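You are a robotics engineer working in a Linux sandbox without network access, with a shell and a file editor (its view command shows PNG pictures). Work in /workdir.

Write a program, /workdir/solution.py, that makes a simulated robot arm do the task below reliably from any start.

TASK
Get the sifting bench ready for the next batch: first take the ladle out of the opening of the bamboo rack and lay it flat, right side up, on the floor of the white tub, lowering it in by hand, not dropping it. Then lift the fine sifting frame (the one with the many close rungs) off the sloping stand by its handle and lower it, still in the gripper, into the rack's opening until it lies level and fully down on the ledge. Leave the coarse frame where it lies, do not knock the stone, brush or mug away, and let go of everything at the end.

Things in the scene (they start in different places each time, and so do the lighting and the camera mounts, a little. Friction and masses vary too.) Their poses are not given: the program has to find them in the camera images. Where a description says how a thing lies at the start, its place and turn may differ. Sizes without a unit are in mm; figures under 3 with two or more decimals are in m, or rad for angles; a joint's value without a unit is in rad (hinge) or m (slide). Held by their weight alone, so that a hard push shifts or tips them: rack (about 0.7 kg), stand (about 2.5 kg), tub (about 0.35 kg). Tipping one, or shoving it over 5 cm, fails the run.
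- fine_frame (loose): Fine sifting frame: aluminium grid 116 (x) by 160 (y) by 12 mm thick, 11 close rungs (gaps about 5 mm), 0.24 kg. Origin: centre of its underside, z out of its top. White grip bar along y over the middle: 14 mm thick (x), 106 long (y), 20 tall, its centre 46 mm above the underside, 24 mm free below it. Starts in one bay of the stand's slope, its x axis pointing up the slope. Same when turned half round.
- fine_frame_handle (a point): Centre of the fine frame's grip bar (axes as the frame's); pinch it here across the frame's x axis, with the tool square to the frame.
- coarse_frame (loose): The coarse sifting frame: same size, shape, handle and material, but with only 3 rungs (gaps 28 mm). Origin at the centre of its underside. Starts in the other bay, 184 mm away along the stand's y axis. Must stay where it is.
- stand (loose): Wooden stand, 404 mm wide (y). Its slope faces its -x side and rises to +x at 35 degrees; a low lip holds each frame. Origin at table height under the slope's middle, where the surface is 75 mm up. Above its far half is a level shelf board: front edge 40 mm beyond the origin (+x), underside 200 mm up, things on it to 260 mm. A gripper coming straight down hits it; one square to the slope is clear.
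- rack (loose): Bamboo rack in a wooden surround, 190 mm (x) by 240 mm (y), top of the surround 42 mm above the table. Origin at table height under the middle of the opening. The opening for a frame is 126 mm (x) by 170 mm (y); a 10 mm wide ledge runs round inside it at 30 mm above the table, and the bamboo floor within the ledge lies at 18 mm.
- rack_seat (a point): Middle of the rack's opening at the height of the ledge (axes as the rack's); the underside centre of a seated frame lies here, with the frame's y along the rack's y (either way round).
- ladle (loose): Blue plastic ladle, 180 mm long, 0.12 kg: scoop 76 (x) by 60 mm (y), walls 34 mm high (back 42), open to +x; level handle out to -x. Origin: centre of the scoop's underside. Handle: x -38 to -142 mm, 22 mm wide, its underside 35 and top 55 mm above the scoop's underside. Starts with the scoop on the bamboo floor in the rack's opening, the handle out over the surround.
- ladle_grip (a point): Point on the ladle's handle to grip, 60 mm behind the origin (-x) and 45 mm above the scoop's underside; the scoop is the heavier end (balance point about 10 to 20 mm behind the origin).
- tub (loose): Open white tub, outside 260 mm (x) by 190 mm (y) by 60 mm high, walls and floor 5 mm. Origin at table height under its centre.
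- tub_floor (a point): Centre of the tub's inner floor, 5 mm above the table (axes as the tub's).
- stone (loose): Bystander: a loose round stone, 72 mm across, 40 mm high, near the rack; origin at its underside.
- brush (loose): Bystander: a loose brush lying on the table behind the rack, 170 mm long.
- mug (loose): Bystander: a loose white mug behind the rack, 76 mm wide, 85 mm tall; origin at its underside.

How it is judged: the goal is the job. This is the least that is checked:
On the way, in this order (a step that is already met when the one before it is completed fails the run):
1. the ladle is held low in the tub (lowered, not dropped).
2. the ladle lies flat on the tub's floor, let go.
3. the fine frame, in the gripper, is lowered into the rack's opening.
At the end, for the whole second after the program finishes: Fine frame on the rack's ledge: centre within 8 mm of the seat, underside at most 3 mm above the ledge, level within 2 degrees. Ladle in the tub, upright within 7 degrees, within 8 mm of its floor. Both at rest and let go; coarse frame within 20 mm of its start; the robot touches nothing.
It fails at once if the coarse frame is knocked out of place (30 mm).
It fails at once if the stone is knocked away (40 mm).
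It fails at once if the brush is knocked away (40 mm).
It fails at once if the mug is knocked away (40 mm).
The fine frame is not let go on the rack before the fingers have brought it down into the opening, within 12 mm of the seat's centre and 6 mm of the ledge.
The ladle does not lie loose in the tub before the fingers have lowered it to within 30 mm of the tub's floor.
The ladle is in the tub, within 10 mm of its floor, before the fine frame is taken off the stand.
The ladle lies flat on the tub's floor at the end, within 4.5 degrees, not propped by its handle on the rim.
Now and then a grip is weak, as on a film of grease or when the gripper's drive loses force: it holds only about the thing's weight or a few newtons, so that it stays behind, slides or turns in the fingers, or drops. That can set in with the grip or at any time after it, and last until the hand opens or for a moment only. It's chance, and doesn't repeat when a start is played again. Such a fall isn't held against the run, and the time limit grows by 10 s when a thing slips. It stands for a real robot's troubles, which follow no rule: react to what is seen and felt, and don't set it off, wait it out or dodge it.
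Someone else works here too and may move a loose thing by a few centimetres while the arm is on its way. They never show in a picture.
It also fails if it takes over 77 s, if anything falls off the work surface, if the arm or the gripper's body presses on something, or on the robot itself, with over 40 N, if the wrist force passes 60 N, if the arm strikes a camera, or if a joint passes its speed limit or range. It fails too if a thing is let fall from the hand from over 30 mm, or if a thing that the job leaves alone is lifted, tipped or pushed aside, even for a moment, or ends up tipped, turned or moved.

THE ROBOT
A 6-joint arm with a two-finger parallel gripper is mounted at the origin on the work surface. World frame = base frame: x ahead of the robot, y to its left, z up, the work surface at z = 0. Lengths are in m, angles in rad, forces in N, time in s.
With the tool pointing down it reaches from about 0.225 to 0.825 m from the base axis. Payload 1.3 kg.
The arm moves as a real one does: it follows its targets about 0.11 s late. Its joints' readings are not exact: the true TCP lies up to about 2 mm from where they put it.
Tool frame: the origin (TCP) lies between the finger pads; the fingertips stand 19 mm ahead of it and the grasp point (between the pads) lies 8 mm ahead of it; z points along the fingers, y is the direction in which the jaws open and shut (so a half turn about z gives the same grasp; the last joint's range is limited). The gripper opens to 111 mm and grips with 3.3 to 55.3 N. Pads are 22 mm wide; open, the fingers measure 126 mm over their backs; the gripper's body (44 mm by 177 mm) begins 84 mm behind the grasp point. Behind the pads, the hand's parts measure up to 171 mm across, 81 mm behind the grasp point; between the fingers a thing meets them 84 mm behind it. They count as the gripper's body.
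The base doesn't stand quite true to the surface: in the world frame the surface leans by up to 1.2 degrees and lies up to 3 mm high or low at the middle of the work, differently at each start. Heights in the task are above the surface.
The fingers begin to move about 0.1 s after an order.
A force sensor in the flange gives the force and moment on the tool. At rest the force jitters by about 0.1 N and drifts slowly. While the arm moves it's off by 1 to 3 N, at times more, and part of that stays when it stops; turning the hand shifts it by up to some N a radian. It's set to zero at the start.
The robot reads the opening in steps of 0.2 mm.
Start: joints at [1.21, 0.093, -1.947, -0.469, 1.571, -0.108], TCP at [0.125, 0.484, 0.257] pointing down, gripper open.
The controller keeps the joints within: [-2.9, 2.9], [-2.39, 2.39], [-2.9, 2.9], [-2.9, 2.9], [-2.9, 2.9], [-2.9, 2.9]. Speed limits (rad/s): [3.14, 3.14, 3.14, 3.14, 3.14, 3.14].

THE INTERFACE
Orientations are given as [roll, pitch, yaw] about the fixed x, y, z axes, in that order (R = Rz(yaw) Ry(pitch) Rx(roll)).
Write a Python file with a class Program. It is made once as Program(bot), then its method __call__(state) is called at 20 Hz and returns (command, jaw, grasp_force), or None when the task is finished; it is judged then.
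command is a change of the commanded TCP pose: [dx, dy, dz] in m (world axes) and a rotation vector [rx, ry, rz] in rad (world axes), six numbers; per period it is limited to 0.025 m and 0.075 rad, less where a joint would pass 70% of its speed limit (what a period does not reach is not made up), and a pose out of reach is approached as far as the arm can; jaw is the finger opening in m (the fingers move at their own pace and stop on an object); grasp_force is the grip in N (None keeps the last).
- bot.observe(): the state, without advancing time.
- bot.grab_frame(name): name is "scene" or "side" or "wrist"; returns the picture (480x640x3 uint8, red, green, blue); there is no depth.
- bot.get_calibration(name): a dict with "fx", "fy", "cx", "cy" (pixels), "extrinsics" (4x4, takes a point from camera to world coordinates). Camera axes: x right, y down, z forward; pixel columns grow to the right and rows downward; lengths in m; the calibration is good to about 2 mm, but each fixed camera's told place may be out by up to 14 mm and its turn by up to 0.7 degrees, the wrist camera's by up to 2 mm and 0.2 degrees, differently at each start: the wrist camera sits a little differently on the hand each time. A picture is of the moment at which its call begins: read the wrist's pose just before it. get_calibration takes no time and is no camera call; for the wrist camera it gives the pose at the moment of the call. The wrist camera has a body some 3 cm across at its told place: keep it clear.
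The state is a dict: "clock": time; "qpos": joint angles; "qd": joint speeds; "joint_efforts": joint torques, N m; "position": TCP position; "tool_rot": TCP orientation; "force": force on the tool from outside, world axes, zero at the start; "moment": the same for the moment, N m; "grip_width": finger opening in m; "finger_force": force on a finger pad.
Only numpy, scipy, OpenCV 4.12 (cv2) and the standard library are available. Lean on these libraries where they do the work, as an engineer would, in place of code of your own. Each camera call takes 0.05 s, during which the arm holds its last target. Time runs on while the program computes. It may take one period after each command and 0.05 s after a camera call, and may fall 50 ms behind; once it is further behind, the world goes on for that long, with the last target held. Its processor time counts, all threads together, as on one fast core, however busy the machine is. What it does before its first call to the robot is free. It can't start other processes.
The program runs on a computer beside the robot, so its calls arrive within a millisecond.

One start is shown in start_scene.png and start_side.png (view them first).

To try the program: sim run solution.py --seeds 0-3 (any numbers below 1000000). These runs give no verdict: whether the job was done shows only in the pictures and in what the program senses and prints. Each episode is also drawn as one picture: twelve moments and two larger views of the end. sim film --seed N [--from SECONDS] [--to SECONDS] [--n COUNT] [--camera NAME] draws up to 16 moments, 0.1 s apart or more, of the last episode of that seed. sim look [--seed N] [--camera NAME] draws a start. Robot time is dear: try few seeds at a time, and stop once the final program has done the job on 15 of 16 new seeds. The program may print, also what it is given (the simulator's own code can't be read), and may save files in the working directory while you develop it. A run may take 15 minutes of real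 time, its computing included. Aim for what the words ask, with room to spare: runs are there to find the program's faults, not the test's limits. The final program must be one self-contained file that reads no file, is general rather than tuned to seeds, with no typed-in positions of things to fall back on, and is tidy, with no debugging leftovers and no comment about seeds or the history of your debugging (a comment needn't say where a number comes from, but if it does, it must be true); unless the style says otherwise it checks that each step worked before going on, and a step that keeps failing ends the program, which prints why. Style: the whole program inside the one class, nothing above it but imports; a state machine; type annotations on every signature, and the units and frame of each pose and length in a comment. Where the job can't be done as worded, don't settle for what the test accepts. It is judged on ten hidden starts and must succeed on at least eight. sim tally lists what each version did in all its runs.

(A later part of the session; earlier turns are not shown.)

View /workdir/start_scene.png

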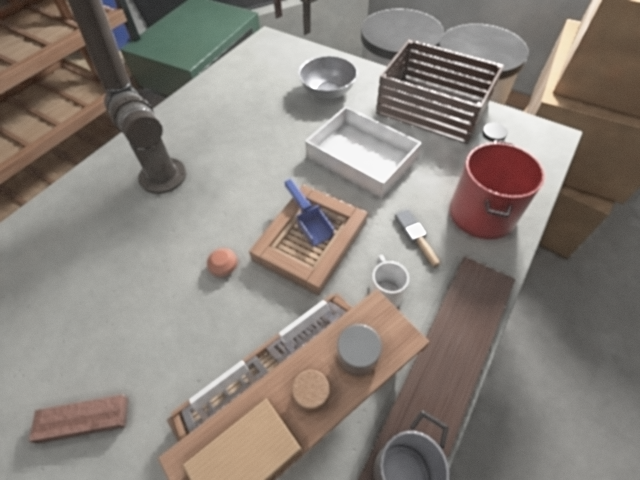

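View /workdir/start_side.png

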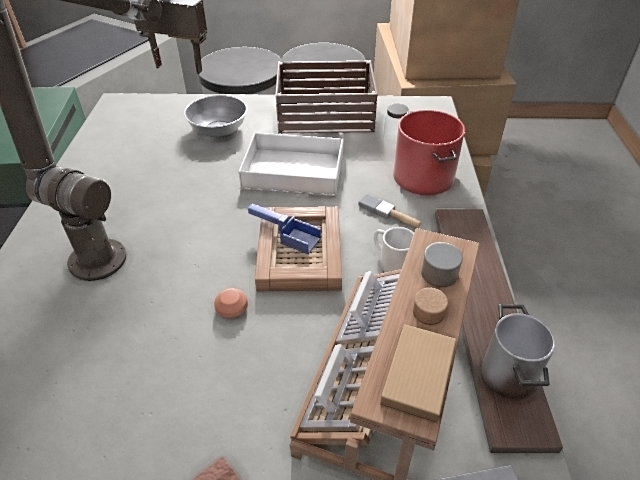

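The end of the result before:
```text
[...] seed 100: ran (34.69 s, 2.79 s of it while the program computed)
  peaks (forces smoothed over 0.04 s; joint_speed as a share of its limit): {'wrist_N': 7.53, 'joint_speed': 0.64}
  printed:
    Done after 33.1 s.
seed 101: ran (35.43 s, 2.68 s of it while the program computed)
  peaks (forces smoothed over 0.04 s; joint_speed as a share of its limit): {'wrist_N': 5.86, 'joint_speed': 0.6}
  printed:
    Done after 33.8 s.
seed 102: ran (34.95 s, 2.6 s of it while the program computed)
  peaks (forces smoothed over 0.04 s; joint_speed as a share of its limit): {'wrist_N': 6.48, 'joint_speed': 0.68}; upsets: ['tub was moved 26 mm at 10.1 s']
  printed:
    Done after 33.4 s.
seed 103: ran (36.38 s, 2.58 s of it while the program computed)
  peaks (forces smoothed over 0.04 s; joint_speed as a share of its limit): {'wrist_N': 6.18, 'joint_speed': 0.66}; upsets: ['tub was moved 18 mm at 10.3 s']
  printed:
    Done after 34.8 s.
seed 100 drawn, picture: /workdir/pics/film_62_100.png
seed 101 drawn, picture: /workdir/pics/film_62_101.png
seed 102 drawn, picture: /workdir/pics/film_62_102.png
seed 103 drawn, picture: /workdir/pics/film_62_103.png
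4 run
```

```bash
cd /workdir && md5sum solution.py && sim run solution.py --seeds 104-107 2>&1 | tail -60
```

```bash
cd /workdir && cat solution.py | head -600
```

```text
12a39da8e2568fb1fd25acfa7cd6c2e6  solution.py
seed 104: ran (41.13 s, 3.38 s of it while the program computed)
  peaks (forces smoothed over 0.04 s; joint_speed as a share of its limit): {'wrist_N': 7.8, 'joint_speed': 0.65}
  printed:
    25.8 s: the fine frame has slipped out of the fingers; going on with find_frame.
    Done after 39.5 s.
seed 105: ran (35.12 s, 2.87 s of it while the program computed)
  peaks (forces smoothed over 0.04 s; joint_speed as a share of its limit): {'wrist_N': 7.9, 'joint_speed': 0.63}; upsets: ['tub was moved 29 mm at 9.8 s']
  printed:
    Done after 33.5 s.
seed 106: ran (42.12 s, 3.77 s of it while the program computed)
  peaks (forces smoothed over 0.04 s; joint_speed as a share of its limit): {'wrist_N': 7.38, 'joint_speed': 0.68}
  printed:
    27.1 s: the fine frame did not come away firmly held and was put back; going on with find_frame.
    Done after 40.5 s.
seed 107: ran (35.84 s, 2.99 s of it while the program computed)
  peaks (forces smoothed over 0.04 s; joint_speed as a share of its limit): {'wrist_N': 7.02, 'joint_speed': 0.66}
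  printed:
    Done after 34.2 s.
seed 104 drawn, picture: /workdir/pics/film_66_104.png
seed 105 drawn, picture: /workdir/pics/film_66_105.png
seed 106 drawn, picture: /workdir/pics/film_66_106.png
seed 107 drawn, picture: /workdir/pics/film_66_107.png
4 run
```

```text
import itertools
from collections import Counter
from typing import Any, Generator, Optional, Sequence

import cv2
import numpy as np
from scipy.spatial.transform import Rotation


class Program:
    """Moves the ladle from the rack into the tub, then the fine frame from the stand onto the rack's ledge.

    A state machine: each state is a generator that yields one arm command per period and returns the
    name of the next state. Things are found by fitting box models to the edges in the pictures: roughly
    with the fixed cameras, exactly with the wrist camera, and anew before every grasp and every set-down.

    Lengths are in m, angles in rad, forces in N and times in s unless a comment says otherwise.
    A pose is a 4x4 matrix from a thing's own frame to the world frame, unless another frame is named.
    """

    Steps = Generator[np.ndarray, None, Any]

    PERIOD = 0.05  # s
    MAX_FAILURES = 4  # of the same kind, before the program gives up
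    MAX_REPLANS = 12  # of one move, because the load has shifted or the goal has moved

    GRIP, GENTLE_GRIP = 45.0, 5.0  # N; the gentle one lets a handle pivot between the pads
    WIDE, EMPTY = 0.111, 0.008  # m, finger openings: for looking past them, with nothing between them
    FAST, CARRY, SLOW, CREEP = 0.42, 0.30, 0.12, 0.035  # m/s, peak speeds
    TOUCH, BUMP = 4.5, 22.0  # N against the motion: an expected contact, a collision
    GRASP_POINT = np.array([0.0, 0.0, 0.008])  # m, tool frame
    STANDOFF = 0.055  # m along the tool's z axis, from where the handle is looked at to the grasp
    REACH = (0.22, 0.83)  # m from the base axis
    MAX_TWIST = 2.5  # rad, of the hand from pointing away from the base; keeps the last joint in range
    MAX_LEAN = 0.5  # rad, of the hand in the tub

    SLOPE = np.radians(35.0)  # rad, of the stand
    SHELF_GAP = 0.09  # m in front of the stand's origin (stand frame), where an upright hand clears the shelf
    STAND_FOOT = 0.135  # m in front of the stand's origin (stand frame), where a level frame clears the stand
    TUB_FLOOR, TUB_RIM = 0.005, 0.060  # m, heights in the tub's frame
    LEDGE, RACK_TOP = 0.030, 0.042  # m, heights in the rack's frame
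    CARRY_HEIGHT = 0.085  # m, of the carried frame above the ledge
    FALLEN_HEIGHT = 0.025  # m, world frame: between a thing lying on the table and one lying on the rack
    LADLE_MIDDLE = np.array([-0.052, 0.0, 0.0])  # m, ladle frame: halfway along its length
    LADLE_NOSE = np.array([0.038, 0.0, 0.0])  # m, ladle frame: the scoop's front edge

    # How far a fit may stray from its first guess, along (m) and about (rad) the thing's own x, y, z axes.
    RESTING = (0.03, 0.03, 0.005, 0.015, 0.015, 0.3)  # upright on a surface that is roughly known
    SLID = (0.03, 0.03, 0.0005, 0.002, 0.002, 0.3)  # on a surface that has been measured
    FREE = (0.03, 0.03, 0.03, 0.2, 0.2, 0.3)
    # Fit scores: enough for a thing at its expected place, enough after a wide search, enough to search no further.
    FOUND, SURE, CERTAIN = 0.3, 0.45, 0.55

    class Shape:
        """A thing modelled as a union of boxes, with sample points on its sharp edges (m, its own frame)."""

        def __init__(self, boxes: list, steps: Sequence, colour: str, on: np.ndarray, off: Sequence = (),
                     lookalikes: Sequence = (), plain: Sequence = (), bright_top: bool = False) -> None:
            """boxes: (pose, low corner, high corner); steps: point spacing on edges along a box's x, y, z;
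            on, off: points that have and lack the colour; lookalikes: changes of pose that mix edges up;
            plain: pairs of points on one metal face, so that neither an edge nor wood may show between them.
            """
            self.colour = colour
            self.rough = self  # the model used for the coarse search
            self.lookalikes = [hop for pose in lookalikes for hop in (pose, np.linalg.inv(pose))]
            self.plain = np.reshape(plain, (-1, 2, 3))
            self.spots = np.vstack([on, np.reshape(off, (-1, 3))])
            self.spot_signs = np.append(np.ones(len(on)), -np.ones(len(off)))
            self.axes = np.array([pose[:3, :3] for pose, _, _ in boxes])
            self.centres = np.array([pose[:3, :3] @ (low + high) / 2 + pose[:3, 3] for pose, low, high in boxes])
            self.halves = np.array([(high - low) / 2 for _, low, high in boxes])
            signs = np.array(list(itertools.product((-1, 1), repeat=3)))
            self.corners = self.centres[:, None] + np.einsum("bij,bkj->bki", self.axes, signs * self.halves[:, None])
            rows = []
            for axes, centre, half in zip(self.axes, self.centres, self.halves):
                for i, a, b in itertools.product(range(3), (-1, 1), (-1, 1)):
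                    j, k = (i + 1) % 3, (i + 2) % 3
                    count = int(round(2 * half[i] / steps[i]))
                    first, second = a * axes[:, j], b * axes[:, k]
                    for along in (np.arange(count) + 0.5 - count / 2) * 2 * half[i] / max(count, 1):
                        point = centre + along * axes[:, i] + half[j] * first + half[k] * second
                        rows.append((point, axes[:, i], first, second))
            points, tangents, first, second = np.array(rows).transpose(1, 0, 2)
            sharp = np.ones(len(points), bool)
            for side in (first + second, first - second, second - first):
                local = np.einsum("bji,bnj->bni", self.axes, points + 3e-4 * side - self.centres[:, None])
                sharp &= ~(np.abs(local) < self.halves[:, None]).all(2).any(0)
            self.points, self.tangents, self.outward = points[sharp], tangents[sharp], (first + second)[sharp]
            # The direction across each edge in which the picture gets brighter; zero where that isn't known.
            self.brighter = -self.outward * (1, 1, 0) * (self.outward[:, 2:] > 0.5) * bright_top

        def visible(self, eye: np.ndarray) -> np.ndarray:
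            """Indices of the edge points that no box hides from eye (m, own frame)."""
            rays = (self.points + 3e-4 * self.outward - eye).astype(np.float32)
            enter, leave = -np.inf, np.inf
            for i in range(3):
                axis = self.axes[:, :, i].astype(np.float32)
                offset = ((self.centres - eye) * axis).sum(1, keepdims=True).astype(np.float32)
                inverse = 1 / (axis @ rays.T + np.float32(1e-9))
                middle, spread = offset * inverse, self.halves[:, i, None].astype(np.float32) * np.abs(inverse)
                enter, leave = np.maximum(enter, middle - spread), np.minimum(leave, middle + spread)
            return np.flatnonzero(~((enter < leave) & (enter < 1)).any(0))

    class View:
        """A picture with the pose of its camera (m, world frame) and the image features drawn from it."""

        def __init__(self, image: np.ndarray, calibration: dict, tool: np.ndarray) -> None:
            self.focal = np.array([calibration["fx"], calibration["fy"]])  # pixels
            self.centre = np.array([calibration["cx"], calibration["cy"]])  # pixels
            pose = np.array(calibration["extrinsics"], float)
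            self.axes, self.eye = pose[:3, :3], pose[:3, 3]
            self.tool = tool  # the tool's pose when the picture was taken
            self.rgb = cv2.GaussianBlur(image.astype(np.float32), (0, 0), 0.7)
            self.clear = np.ones(image.shape[:2], np.uint8)  # 0 where something stands in the way
            self.cache: dict = {}

        def project(self, points: np.ndarray) -> np.ndarray:
            """Pixels (column, row) of world points."""
            local = (points - self.eye) @ self.axes
            return local[..., :2] / np.maximum(local[..., 2:], 0.01) * self.focal + self.centre

        def unproject(self, pixel: np.ndarray, height: float) -> np.ndarray:
            """The world point at this height that is seen at the pixel."""
            ray = self.axes @ np.append((pixel - self.centre) / self.focal, 1.0)
            return self.eye + ray * (height - self.eye[2]) / ray[2]

        def hide(self, corners: np.ndarray) -> None:
            """Ignore the part of the picture covered by these boxes (n x 8 x 3 world points)."""
            for box in self.project(corners).round().astype(np.int32):
                hull = cv2.convexHull(box)
                cv2.fillConvexPoly(self.clear, hull, 0)
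                cv2.polylines(self.clear, [hull], True, 0, 7)
            self.cache = {key: value for key, value in self.cache.items() if key[0] != "edges"}

        def sees(self, points: np.ndarray) -> np.ndarray:
            """Which of the world points lie in the picture and are not hidden."""
            return self.sample(self.clear, self.project(points)[None], cv2.INTER_NEAREST)[0] > 0

        @staticmethod
        def sample(image: np.ndarray, pixels: np.ndarray, method: int = cv2.INTER_LINEAR) -> np.ndarray:
            """Image values at an n x m x 2 array of pixels; zero outside the picture."""
            return cv2.remap(image, pixels.astype(np.float32), None, method)

        def colour(self, name: str) -> np.ndarray:
            """How much each pixel looks "blue", like "wood" or "white", from 0 to 1."""
            if ("colour", name) not in self.cache:
                red, green, blue = cv2.split(self.rgb)
                total = red + green + blue + 30
                if name == "blue":
                    value = ((blue - np.maximum(red, green)) / total - 0.03) / 0.14
                elif name == "wood":
                    value = np.minimum((red - blue) / total - 0.04, 2 * (green - blue) / total) / 0.06
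                else:
                    value = (np.minimum(np.minimum(red, green), blue) / np.median(green[::8, ::8]) - 0.9) / 0.5
                self.cache["colour", name] = np.clip(value, 0, 1)
            return self.cache["colour", name]

        def gradients(self, blue: bool) -> list:
            """Column and row gradients (grey levels per pixel) of lightness and chroma, or of blue things only."""
            if ("gradients", blue) not in self.cache:
                mix = [[-0.5, -0.5, 1], [0, 0, 1]] if blue else [[0.3, 0.4, 0.3], [1.2, 0, -1.2], [-0.6, 1.2, -0.6]]
                features = cv2.transform(self.rgb, np.array(mix))
                gradients = [cv2.Sobel(features, cv2.CV_32F, 1 - k, k, scale=0.125) for k in (0, 1)]
                if blue:
                    near_blue = cv2.merge(2 * [cv2.dilate(self.colour("blue"), np.ones((7, 7), np.uint8))])
                    gradients = [gradient * near_blue for gradient in gradients]
                self.cache["gradients", blue] = gradients
            return self.cache["gradients", blue]

        def edge_maps(self, blue: bool) -> np.ndarray:
            """Half-size maps of the nearness of an edge, one for each of 12 directions of its normal."""
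            if ("edges", blue) not in self.cache:
                gx, gy = self.gradients(blue)
                xx, xy, yy = (cv2.resize(a * b, None, fx=0.5, fy=0.5, interpolation=cv2.INTER_AREA).sum(2)
                              for a, b in ((gx, gx), (gx, gy), (gy, gy)))
                energy = np.hypot(xx - yy, 2 * xy) + 1e-6
                hidden = self.clear[::2, ::2] == 0
                strength = energy / (energy + 25) * ~hidden
                maps = []
                for angle in np.arange(12) * np.pi / 6:
                    agreement = ((xx - yy) * float(np.cos(angle)) + 2 * xy * float(np.sin(angle))) / energy
                    match = strength * np.maximum(agreement - 0.6, 0) / 0.4
                    near = cv2.GaussianBlur(cv2.dilate(match, np.ones((3, 3), np.uint8)), (0, 0), 1.4)
                    near = np.sqrt(near) - 0.6 * np.sqrt(np.abs(cv2.blur(near, (25, 25))))
                    near[hidden] = 0.12
                    near[[0, -1]] = near[:, [0, -1]] = 0.08
                    maps.append(near)
                self.cache["edges", blue] = np.array(maps)
            return self.cache["edges", blue]

    class Item:
        """A thing to be carried, and what is known about it."""

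        def __init__(self, name: str, shape: "Program.Shape", grasp: np.ndarray, width: float) -> None:
            self.name, self.shape = name, shape
            self.grasp = grasp  # the tool's pose for a grasp, in the thing's frame
            self.width = width  # m, of its handle
            self.pose = np.eye(4)  # where it was last seen lying, or is expected to lie
            self.fallen = False  # whether it has slipped, so that it may lie tilted or against something
            self.missing = False  # whether its place is only roughly known
            self.held = np.eye(4)  # its pose in the tool frame while it is held

        def opening(self) -> float:
            """The finger opening (m) for getting round the handle; tighter when it may lie against something."""
            return self.width + (0.016 if self.fallen else 0.032)

    def __init__(self, bot: Any) -> None:
        cv2.setNumThreads(1)
        self.build_models()
        self.bot = bot
        self.state: dict = bot.observe()
        self.target = self.tool()  # the commanded tool pose
        self.jaw, self.grip = self.WIDE, self.GRIP
        self.tub = self.rack = self.stand = self.coarse_frame = np.eye(4)  # poses, set when they are seen
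        self.failures: Counter = Counter()  # how often each trouble has come up
        self.steps = self.run()

    def __call__(self, state: dict) -> Optional[tuple]:
        self.state = state
        command = next(self.steps, None)
        return None if command is None else (command, self.jaw, self.grip)

    # ------------------------------------------------------------------ state machine

    def run(self) -> Steps:
        """Run the states until the job is done or one of them keeps failing."""
        states = {state.__name__: state for state in (
            self.survey, self.find_ladle, self.pick_ladle, self.carry_ladle, self.lower_ladle, self.check_ladle,
            self.find_rack, self.choose_frame, self.find_frame, self.pick_frame, self.carry_frame, self.seat_frame,
            self.check_frame)}
        name = "survey"
        while name in states:
            name = yield from states[name]()
        if name == "done":
            print(f"Done after {self.state['clock']:.1f} s.")

    def retry(self, name: str, trouble: str) -> str:
        """Report a step that did not work; returns the name of the state that deals with it, or "failed"."""
        self.failures[trouble] += 1
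        if self.failures[trouble] >= self.MAX_FAILURES:
            print(f"Giving up: {trouble} ({self.MAX_FAILURES} times).")
            return "failed"
        print(f"{self.state['clock']:.1f} s: {trouble}; going on with {name}.")
        return name

    def survey(self) -> Steps:
        """Find the tub, the stand and the ladle roughly, with the fixed cameras."""
        yield np.zeros(6)
        views = [self.look("scene"), self.look("side")]
< truncated lines 250-347 >
...lf.CREEP)):  # m above the landing
            for _ in range(self.MAX_REPLANS):
                goal = self.raised(self.ladle_landing(), height)
                outcome = yield from self.move(goal, speed, self.TOUCH, ladle, watch=height > 0)
                if outcome != "slipped":
                    break
            if outcome != "arrived":
                break
        if outcome == "lost":
            return self.retry("find_ladle", self.lose(ladle))
        self.measure_hold(ladle, self.look())
        in_tub = np.linalg.inv(self.tub) @ self.tool() @ ladle.held  # the ladle's pose, tub frame
        if self.apply(in_tub, ladle.shape.corners)[..., 2].min() > self.TUB_FLOOR + 0.012:
            return self.retry("carry_ladle", "the ladle did not get down to the tub's floor")
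        yield from self.lay_flat()
        ladle.pose = self.ladle_in_tub(0.0)
        yield from self.release(ladle)
        return "check_ladle"

    def lay_flat(self) -> Steps:
        """Lower the handle of a ladle that stands on its front edge, letting it pivot between the pads."""
        pose = self.tool() @ self.ladle.held
        pitch = np.arctan2(-pose[2, 0], pose[2, 2])
        if pitch > 0.12:
            self.grip = self.GENTLE_GRIP
            yield from self.wait(0.15)
            nose = pose @ self.pose(self.LADLE_NOSE)
            pivot = self.apply(np.linalg.inv(nose) @ self.tool(), self.GRASP_POINT)  # m from the nose, ladle axes
            arc = [self.apply(nose @ self.pose(pitch=-angle), pivot) for angle in np.arange(0, pitch, 0.03)]
            for step in np.diff(arc, axis=0):
                yield self.command(self.pose(step) @ self.target)
            yield from self.wait(0.2)

    def check_ladle(self) -> Steps:
        """See that the ladle lies flat on the tub's floor."""
        ladle = self.ladle
        view = yield from self.inspect(self.grasp_pose(ladle), 0.13)
        score, ladle.pose = self.locate(ladle.shape, view, ladle.pose, 0.05, 0.4, self.RESTING)
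        tilted_score, _ = self.track(ladle.shape, view, ladle.pose, self.FREE)
        view.hide(self.apply(ladle.pose, ladle.shape.corners))
        tub_score, tub = self.locate(self.tub_shape, view, self.tub, 0.06, 0.3, self.RESTING)
        if tub_score > self.FOUND:
            self.tub = tub
        in_tub = np.linalg.inv(self.tub) @ ladle.pose  # the ladle's pose, tub frame
        inside = (np.abs(self.apply(in_tub, ladle.shape.corners)[..., :2]) < (0.125, 0.092)).all()  # m, tub frame
        flat = score > max(self.FOUND, tilted_score - 0.1) and in_tub[2, 2] > np.cos(0.07)
        if not (inside and flat):
            ladle.fallen = True
            return self.retry("find_ladle", "the ladle does not lie flat on the tub's floor")
        return "find_rack"

    def find_rack(self) -> Steps:
        """Look down at the empty rack."""
        place = self.rack[:3, 3] + (0, 0, self.RACK_TOP)  # m, world frame
        view = yield from self.inspect(self.pose(place, np.pi, 0, self.heading(place) + np.pi / 4), 0.22)
        score, rack = self.locate(self.rack_shape, view, self.rack, 0.10, np.pi / 2, self.RESTING)
        if score < self.FOUND:
            return self.retry("find_rack", "the rack can't be made out")
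        self.rack = rack
        return "choose_frame"

    def choose_frame(self) -> Steps:
        """Look square at the stand's slope and tell the fine frame from the coarse one."""
        side = np.sign(self.stand[:3, 1] @ (self.rack[:3, 3] - self.stand[:3, 3]))
        # A tool pose between the handles. The camera is on the rack's side, so at the rack it is away from the shelf.
        square = self.stand @ self.slope @ self.pose((0, 0, 0.046), np.pi, 0, side * np.pi / 2)
        view = yield from self.inspect(square, 0.19, 0.01)
        score, stand = self.locate(self.stand_shape, view, self.stand, 0.06, 0.15, self.RESTING)
        if score < self.FOUND:
            return self.retry("choose_frame", "the stand can't be made out")
        self.stand = stand
        bays = [stand @ bay for bay in self.bays]
        fineness = [self.fineness(view, bay) for bay in bays]
        if min(fineness) > 0.6 * max(fineness):
            return self.retry("choose_frame", "the two frames can't be told apart")
        self.coarse_frame, self.frame.pose = (bays[k] for k in np.argsort(fineness))
        return "pick_frame"

    def find_frame(self) -> Steps:
        """Look for the fine frame where it was last seen or, if it is missing, all round the place below."""
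        frame = self.frame
        if frame.missing:
            x, y, _ = self.off_stand(frame.pose, self.STAND_FOOT + 0.03)[:3, 3]  # m, world frame
            frame.pose = self.pose((x, y, self.FALLEN_HEIGHT), yaw=self.heading(frame.pose[:3, 0]))
        view = yield from self.inspect(self.grasp_pose(frame), 0.23 if frame.missing else 0.13)
        view.hide(self.apply(self.coarse_frame, frame.shape.corners))
        if frame.missing:
            tilts = [(0, 0)] + [(size * np.cos(way), size * np.sin(way))
                                for size in (0.3, 0.6) for way in np.arange(8) * np.pi / 4]  # rad, roll and pitch
            turns = [(frame.pose @ self.pose((0, 0, 0), roll, pitch, yaw))[:3, :3]
                     for roll, pitch in tilts for yaw in np.radians(np.arange(-90, 90, 7.5))]
            candidates = self.search(frame.shape, view, turns, self.grid(frame.pose[:3, 3], 0.15, 0.007))
            score, pose = self.best_fit(frame.shape, view, candidates, self.FREE, 30)
        else:
            score, pose = self.locate(frame.shape, view, frame.pose, 0.05, 0.3, self.FREE)
        frame.missing = score < self.SURE or self.fineness(view, pose) < 0.55
        if frame.missing:
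            frame.fallen = True
            return self.retry("find_frame", "the fine frame is not to be seen with its handle up")
        frame.pose = pose
        return "pick_frame"

    def pick_frame(self) -> Steps:
        """Grasp the fine frame by its handle and draw it away square to how it lay."""
        trouble = yield from self.grasp(self.frame)
        if not trouble:
            distance = 0.09 if self.frame.fallen else 0.03  # m, to clear whatever it fell among, or the stand's lip
            trouble = yield from self.lift(self.frame, -distance * self.target[:3, 2])
        return self.retry("find_frame", trouble) if trouble else "carry_frame"

    def seated_tool(self) -> np.ndarray:
        """The tool's pose when the held frame lies on the rack's ledge."""
        poses = [self.rack @ self.pose((0, 0, self.LEDGE), yaw=yaw) @ np.linalg.inv(self.frame.held)
                 for yaw in (0, np.pi)]
        return poses[self.easiest(poses)]

    def carry_frame(self) -> Steps:
        """Level the frame in front of the stand, bring it over the rack, and look at both."""
        frame, above = self.frame, self.raised(self.seated_tool(), self.CARRY_HEIGHT)
        if np.linalg.norm(self.difference(self.target, above)[:2]) > 0.1:
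            level = self.pose(np.append(self.target[:2, 3], above[2, 3]), np.pi, 0, self.attitude(self.target)[2])
            yield from self.move(self.off_stand(level, self.STAND_FOOT), self.CARRY, holding=frame)
            yield from self.move(self.off_stand(above, self.STAND_FOOT, np.inf), self.CARRY, holding=frame)
        else:
            yield from self.rise_to(above[2, 3])
        for _ in range(self.MAX_FAILURES):
            yield from self.move(self.raised(self.seated_tool(), self.CARRY_HEIGHT), self.CARRY, holding=frame)
            view = yield from self.look_at_load(frame)
            if view is None:
                return self.retry("find_frame", self.lose(frame))
            score, rack = self.locate(self.rack_shape, view, self.rack, 0.07, 0.35, self.SLID)
            if score < self.FOUND:
                return self.retry("carry_frame", "the rack can't be made out past the frame")
            self.rack = rack
            if np.linalg.norm(self.difference(view.tool, self.seated_tool())[:2]) < 0.015:
                return "seat_frame"
        return self.retry("carry_frame", "the frame can't be brought over the rack's opening")

    def seat_frame(self) -> Steps:
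        """Line the frame up just above the opening, lower it onto the ledge, and let go."""
        frame = self.frame
        for _ in range(self.MAX_FAILURES):
            hover = self.raised(self.seated_tool(), self.RACK_TOP - self.LEDGE + 0.012)  # 12 mm over the surround
            outcome = yield from self.move(hover, self.SLOW, 2 * self.TOUCH, frame)
            view = yield from self.look_at_load(frame)
            if view is None:
                return self.retry("find_frame", self.lose(frame))
            score, rack = self.locate(self.rack_shape, view, self.rack, 0.06, 0.3, self.SLID)
            if outcome != "arrived" or score < self.FOUND:
                return self.retry("carry_frame", "the rack's opening is not clear to see or to reach")
            self.rack = rack
            error = self.difference(view.tool, self.seated_tool())
            if np.linalg.norm(error[:2]) < 0.003 and np.linalg.norm(error[3:]) < 0.025:
                break
        yield from self.move(self.raised(self.seated_tool(), 0.016), self.SLOW, self.TOUCH, frame)
        yield from self.move(self.raised(self.seated_tool(), -0.007), self.CREEP, self.TOUCH + 1, frame)
        view = yield from self.look_at_load(frame, free=False)
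        if view is None:
            return self.retry("find_frame", self.lose(frame))
        score, rack = self.locate(self.rack_shape, view, self.rack, 0.06, 0.3, self.SLID)
        if score > self.FOUND:
            self.rack = rack
        frame.pose = view.tool @ frame.held
        if not self.seated():
            return self.retry("carry_frame", "the frame did not go down onto the ledge")
        yield from self.release(frame)
        return "check_frame"

    def seated(self) -> bool:
        """Whether the frame, as last seen, lies in the opening and down on the ledge."""
        in_rack = np.linalg.inv(self.rack) @ self.frame.pose  # the frame's pose, rack frame
        corners = self.apply(in_rack, list(itertools.product((-0.058, 0.058), (-0.080, 0.080), [0])))  # m, rack frame
        return bool(np.abs(in_rack[:2, 3]).max() < 0.0065 and in_rack[2, 3] < self.LEDGE + 0.007
                    and corners[:, 2].max() < self.RACK_TOP - 0.001)

    def check_frame(self) -> Steps:
        """Draw the hand back and see that the frame has stayed on the ledge."""
        frame = self.frame
        view = yield from self.inspect(self.grasp_pose(frame), 0.09, 0.0)
        score, frame.pose = self.locate(frame.shape, view, frame.pose, 0.05, 0.2, self.FREE)
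        view.hide(self.apply(frame.pose, frame.shape.corners))
        rack_score, rack = self.locate(self.rack_shape, view, self.rack, 0.05, 0.2, self.SLID)
        if rack_score > self.FOUND:
            self.rack = rack
        if score < self.FOUND or not self.seated():
            return self.retry("find_frame", "the frame does not lie on the ledge")
        return "done"

    # ------------------------------------------------------------------ grasping and holding

    def grasp_pose(self, item: Item) -> np.ndarray:
        """The tool's pose for grasping the item: square to it, unless the hand must lean away from the shelf."""
        poses = [item.pose @ item.grasp @ self.pose(yaw=yaw) for yaw in (0, np.pi)]
        sees_scoop = item is self.ladle and abs(self.twist(poses[0])) < self.MAX_TWIST
        pose = poses[0 if sees_scoop else self.easiest(poses)]
        for _ in range(10):
            x, y, z = self.apply(np.linalg.inv(self.stand) @ pose, self.hand_outline).T  # m, stand frame
            if not ((x > 0.02) & (np.abs(y) < 0.22) & (z > 0.185) & (z < 0.275)).any():
                break
            pose = self.advance(pose, np.append(np.zeros(3), -0.05 * self.stand[:3, 1]))
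        return pose

    @staticmethod
    def hand_yaw(item: Item) -> float:
        """Whether the hand holds the item as in item.grasp (0) or turned half round (pi)."""
        return 0.0 if (item.held @ item.grasp)[1, 1] > 0 else np.pi

    def grasp(self, item: Item) -> Steps:
        """Approach the handle, looking again on the way, and close on it. Returns what went wrong, if anything."""
        self.jaw, self.grip = item.opening(), self.GRIP
        slack = self.FREE if item.fallen or item is self.frame else self.RESTING
        back = self.pose((0, 0, -self.STANDOFF))  # tool frame
        for _ in range(self.MAX_FAILURES):
            yield from self.move(self.grasp_pose(item) @ back, self.CARRY)
            yield from self.settle()
            view = self.look()
            score, pose = self.locate(item.shape, view, item.pose, 0.05, 0.3, slack)
            if score < self.FOUND:
                return f"the {item.name} can't be made out from close by"
            item.pose = pose
            error = self.difference(view.tool, self.grasp_pose(item) @ back)
            if np.linalg.norm(error[:3]) < 0.012 and np.linalg.norm(error[3:]) < 0.12:
                break
        else:
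            return f"the {item.name} doesn't stay where it was seen"
        outcome = yield from self.move(self.grasp_pose(item), self.SLOW * (0.5 if item.fallen else 0.8), self.TOUCH + 2)
        yield from self.settle(free=False, least=0.15)
        view = self.look()
        score, pose = self.track(item.shape, view, item.pose, slack)
        x, y, z = self.apply(np.linalg.inv(view.tool), (pose @ item.grasp)[:3, 3])  # m, tool frame
        if outcome != "arrived" or score < self.FOUND or max(abs(x), abs(y), abs(z)) > 0.009:
            yield from self.move(self.target @ back, self.SLOW)
            return f"the fingers did not get round the {item.name}'s handle"
        item.pose = pose
        # The pads centre the handle and square it up; along them it stays where it was seen.
        item.held = np.linalg.inv(view.tool) @ pose
        item.held = self.pose((x, 0, z), yaw=self.hand_yaw(item)) @ np.linalg.inv(item.grasp)
        self.jaw = 0.0
        yield from self.wait_for_fingers()
        if abs(self.state["grip_width"] - item.width) > 0.005 or self.grip_is_weak():
            yield from self.release(item)
            return f"the fingers did not close firmly on the {item.name}'s handle"
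        self.measure_hold(item, self.look())
        return ""

    def grip_is_weak(self) -> bool:
        """Whether the pads press with much less than the force that was ordered."""
        return self.state["finger_force"] < 0.3 * self.grip

    def lift(self, item: Item, shift: np.ndarray) -> Steps:
        """Lift by shift (m, world frame), watching the item; if it slips, put it back. Returns what went wrong."""
        start, first = self.target, item.held
        for share, speed in ((0.018 / np.linalg.norm(shift), self.SLOW / 2), (1.0, self.CARRY / 2)):
            for _ in range(self.MAX_REPLANS):
```

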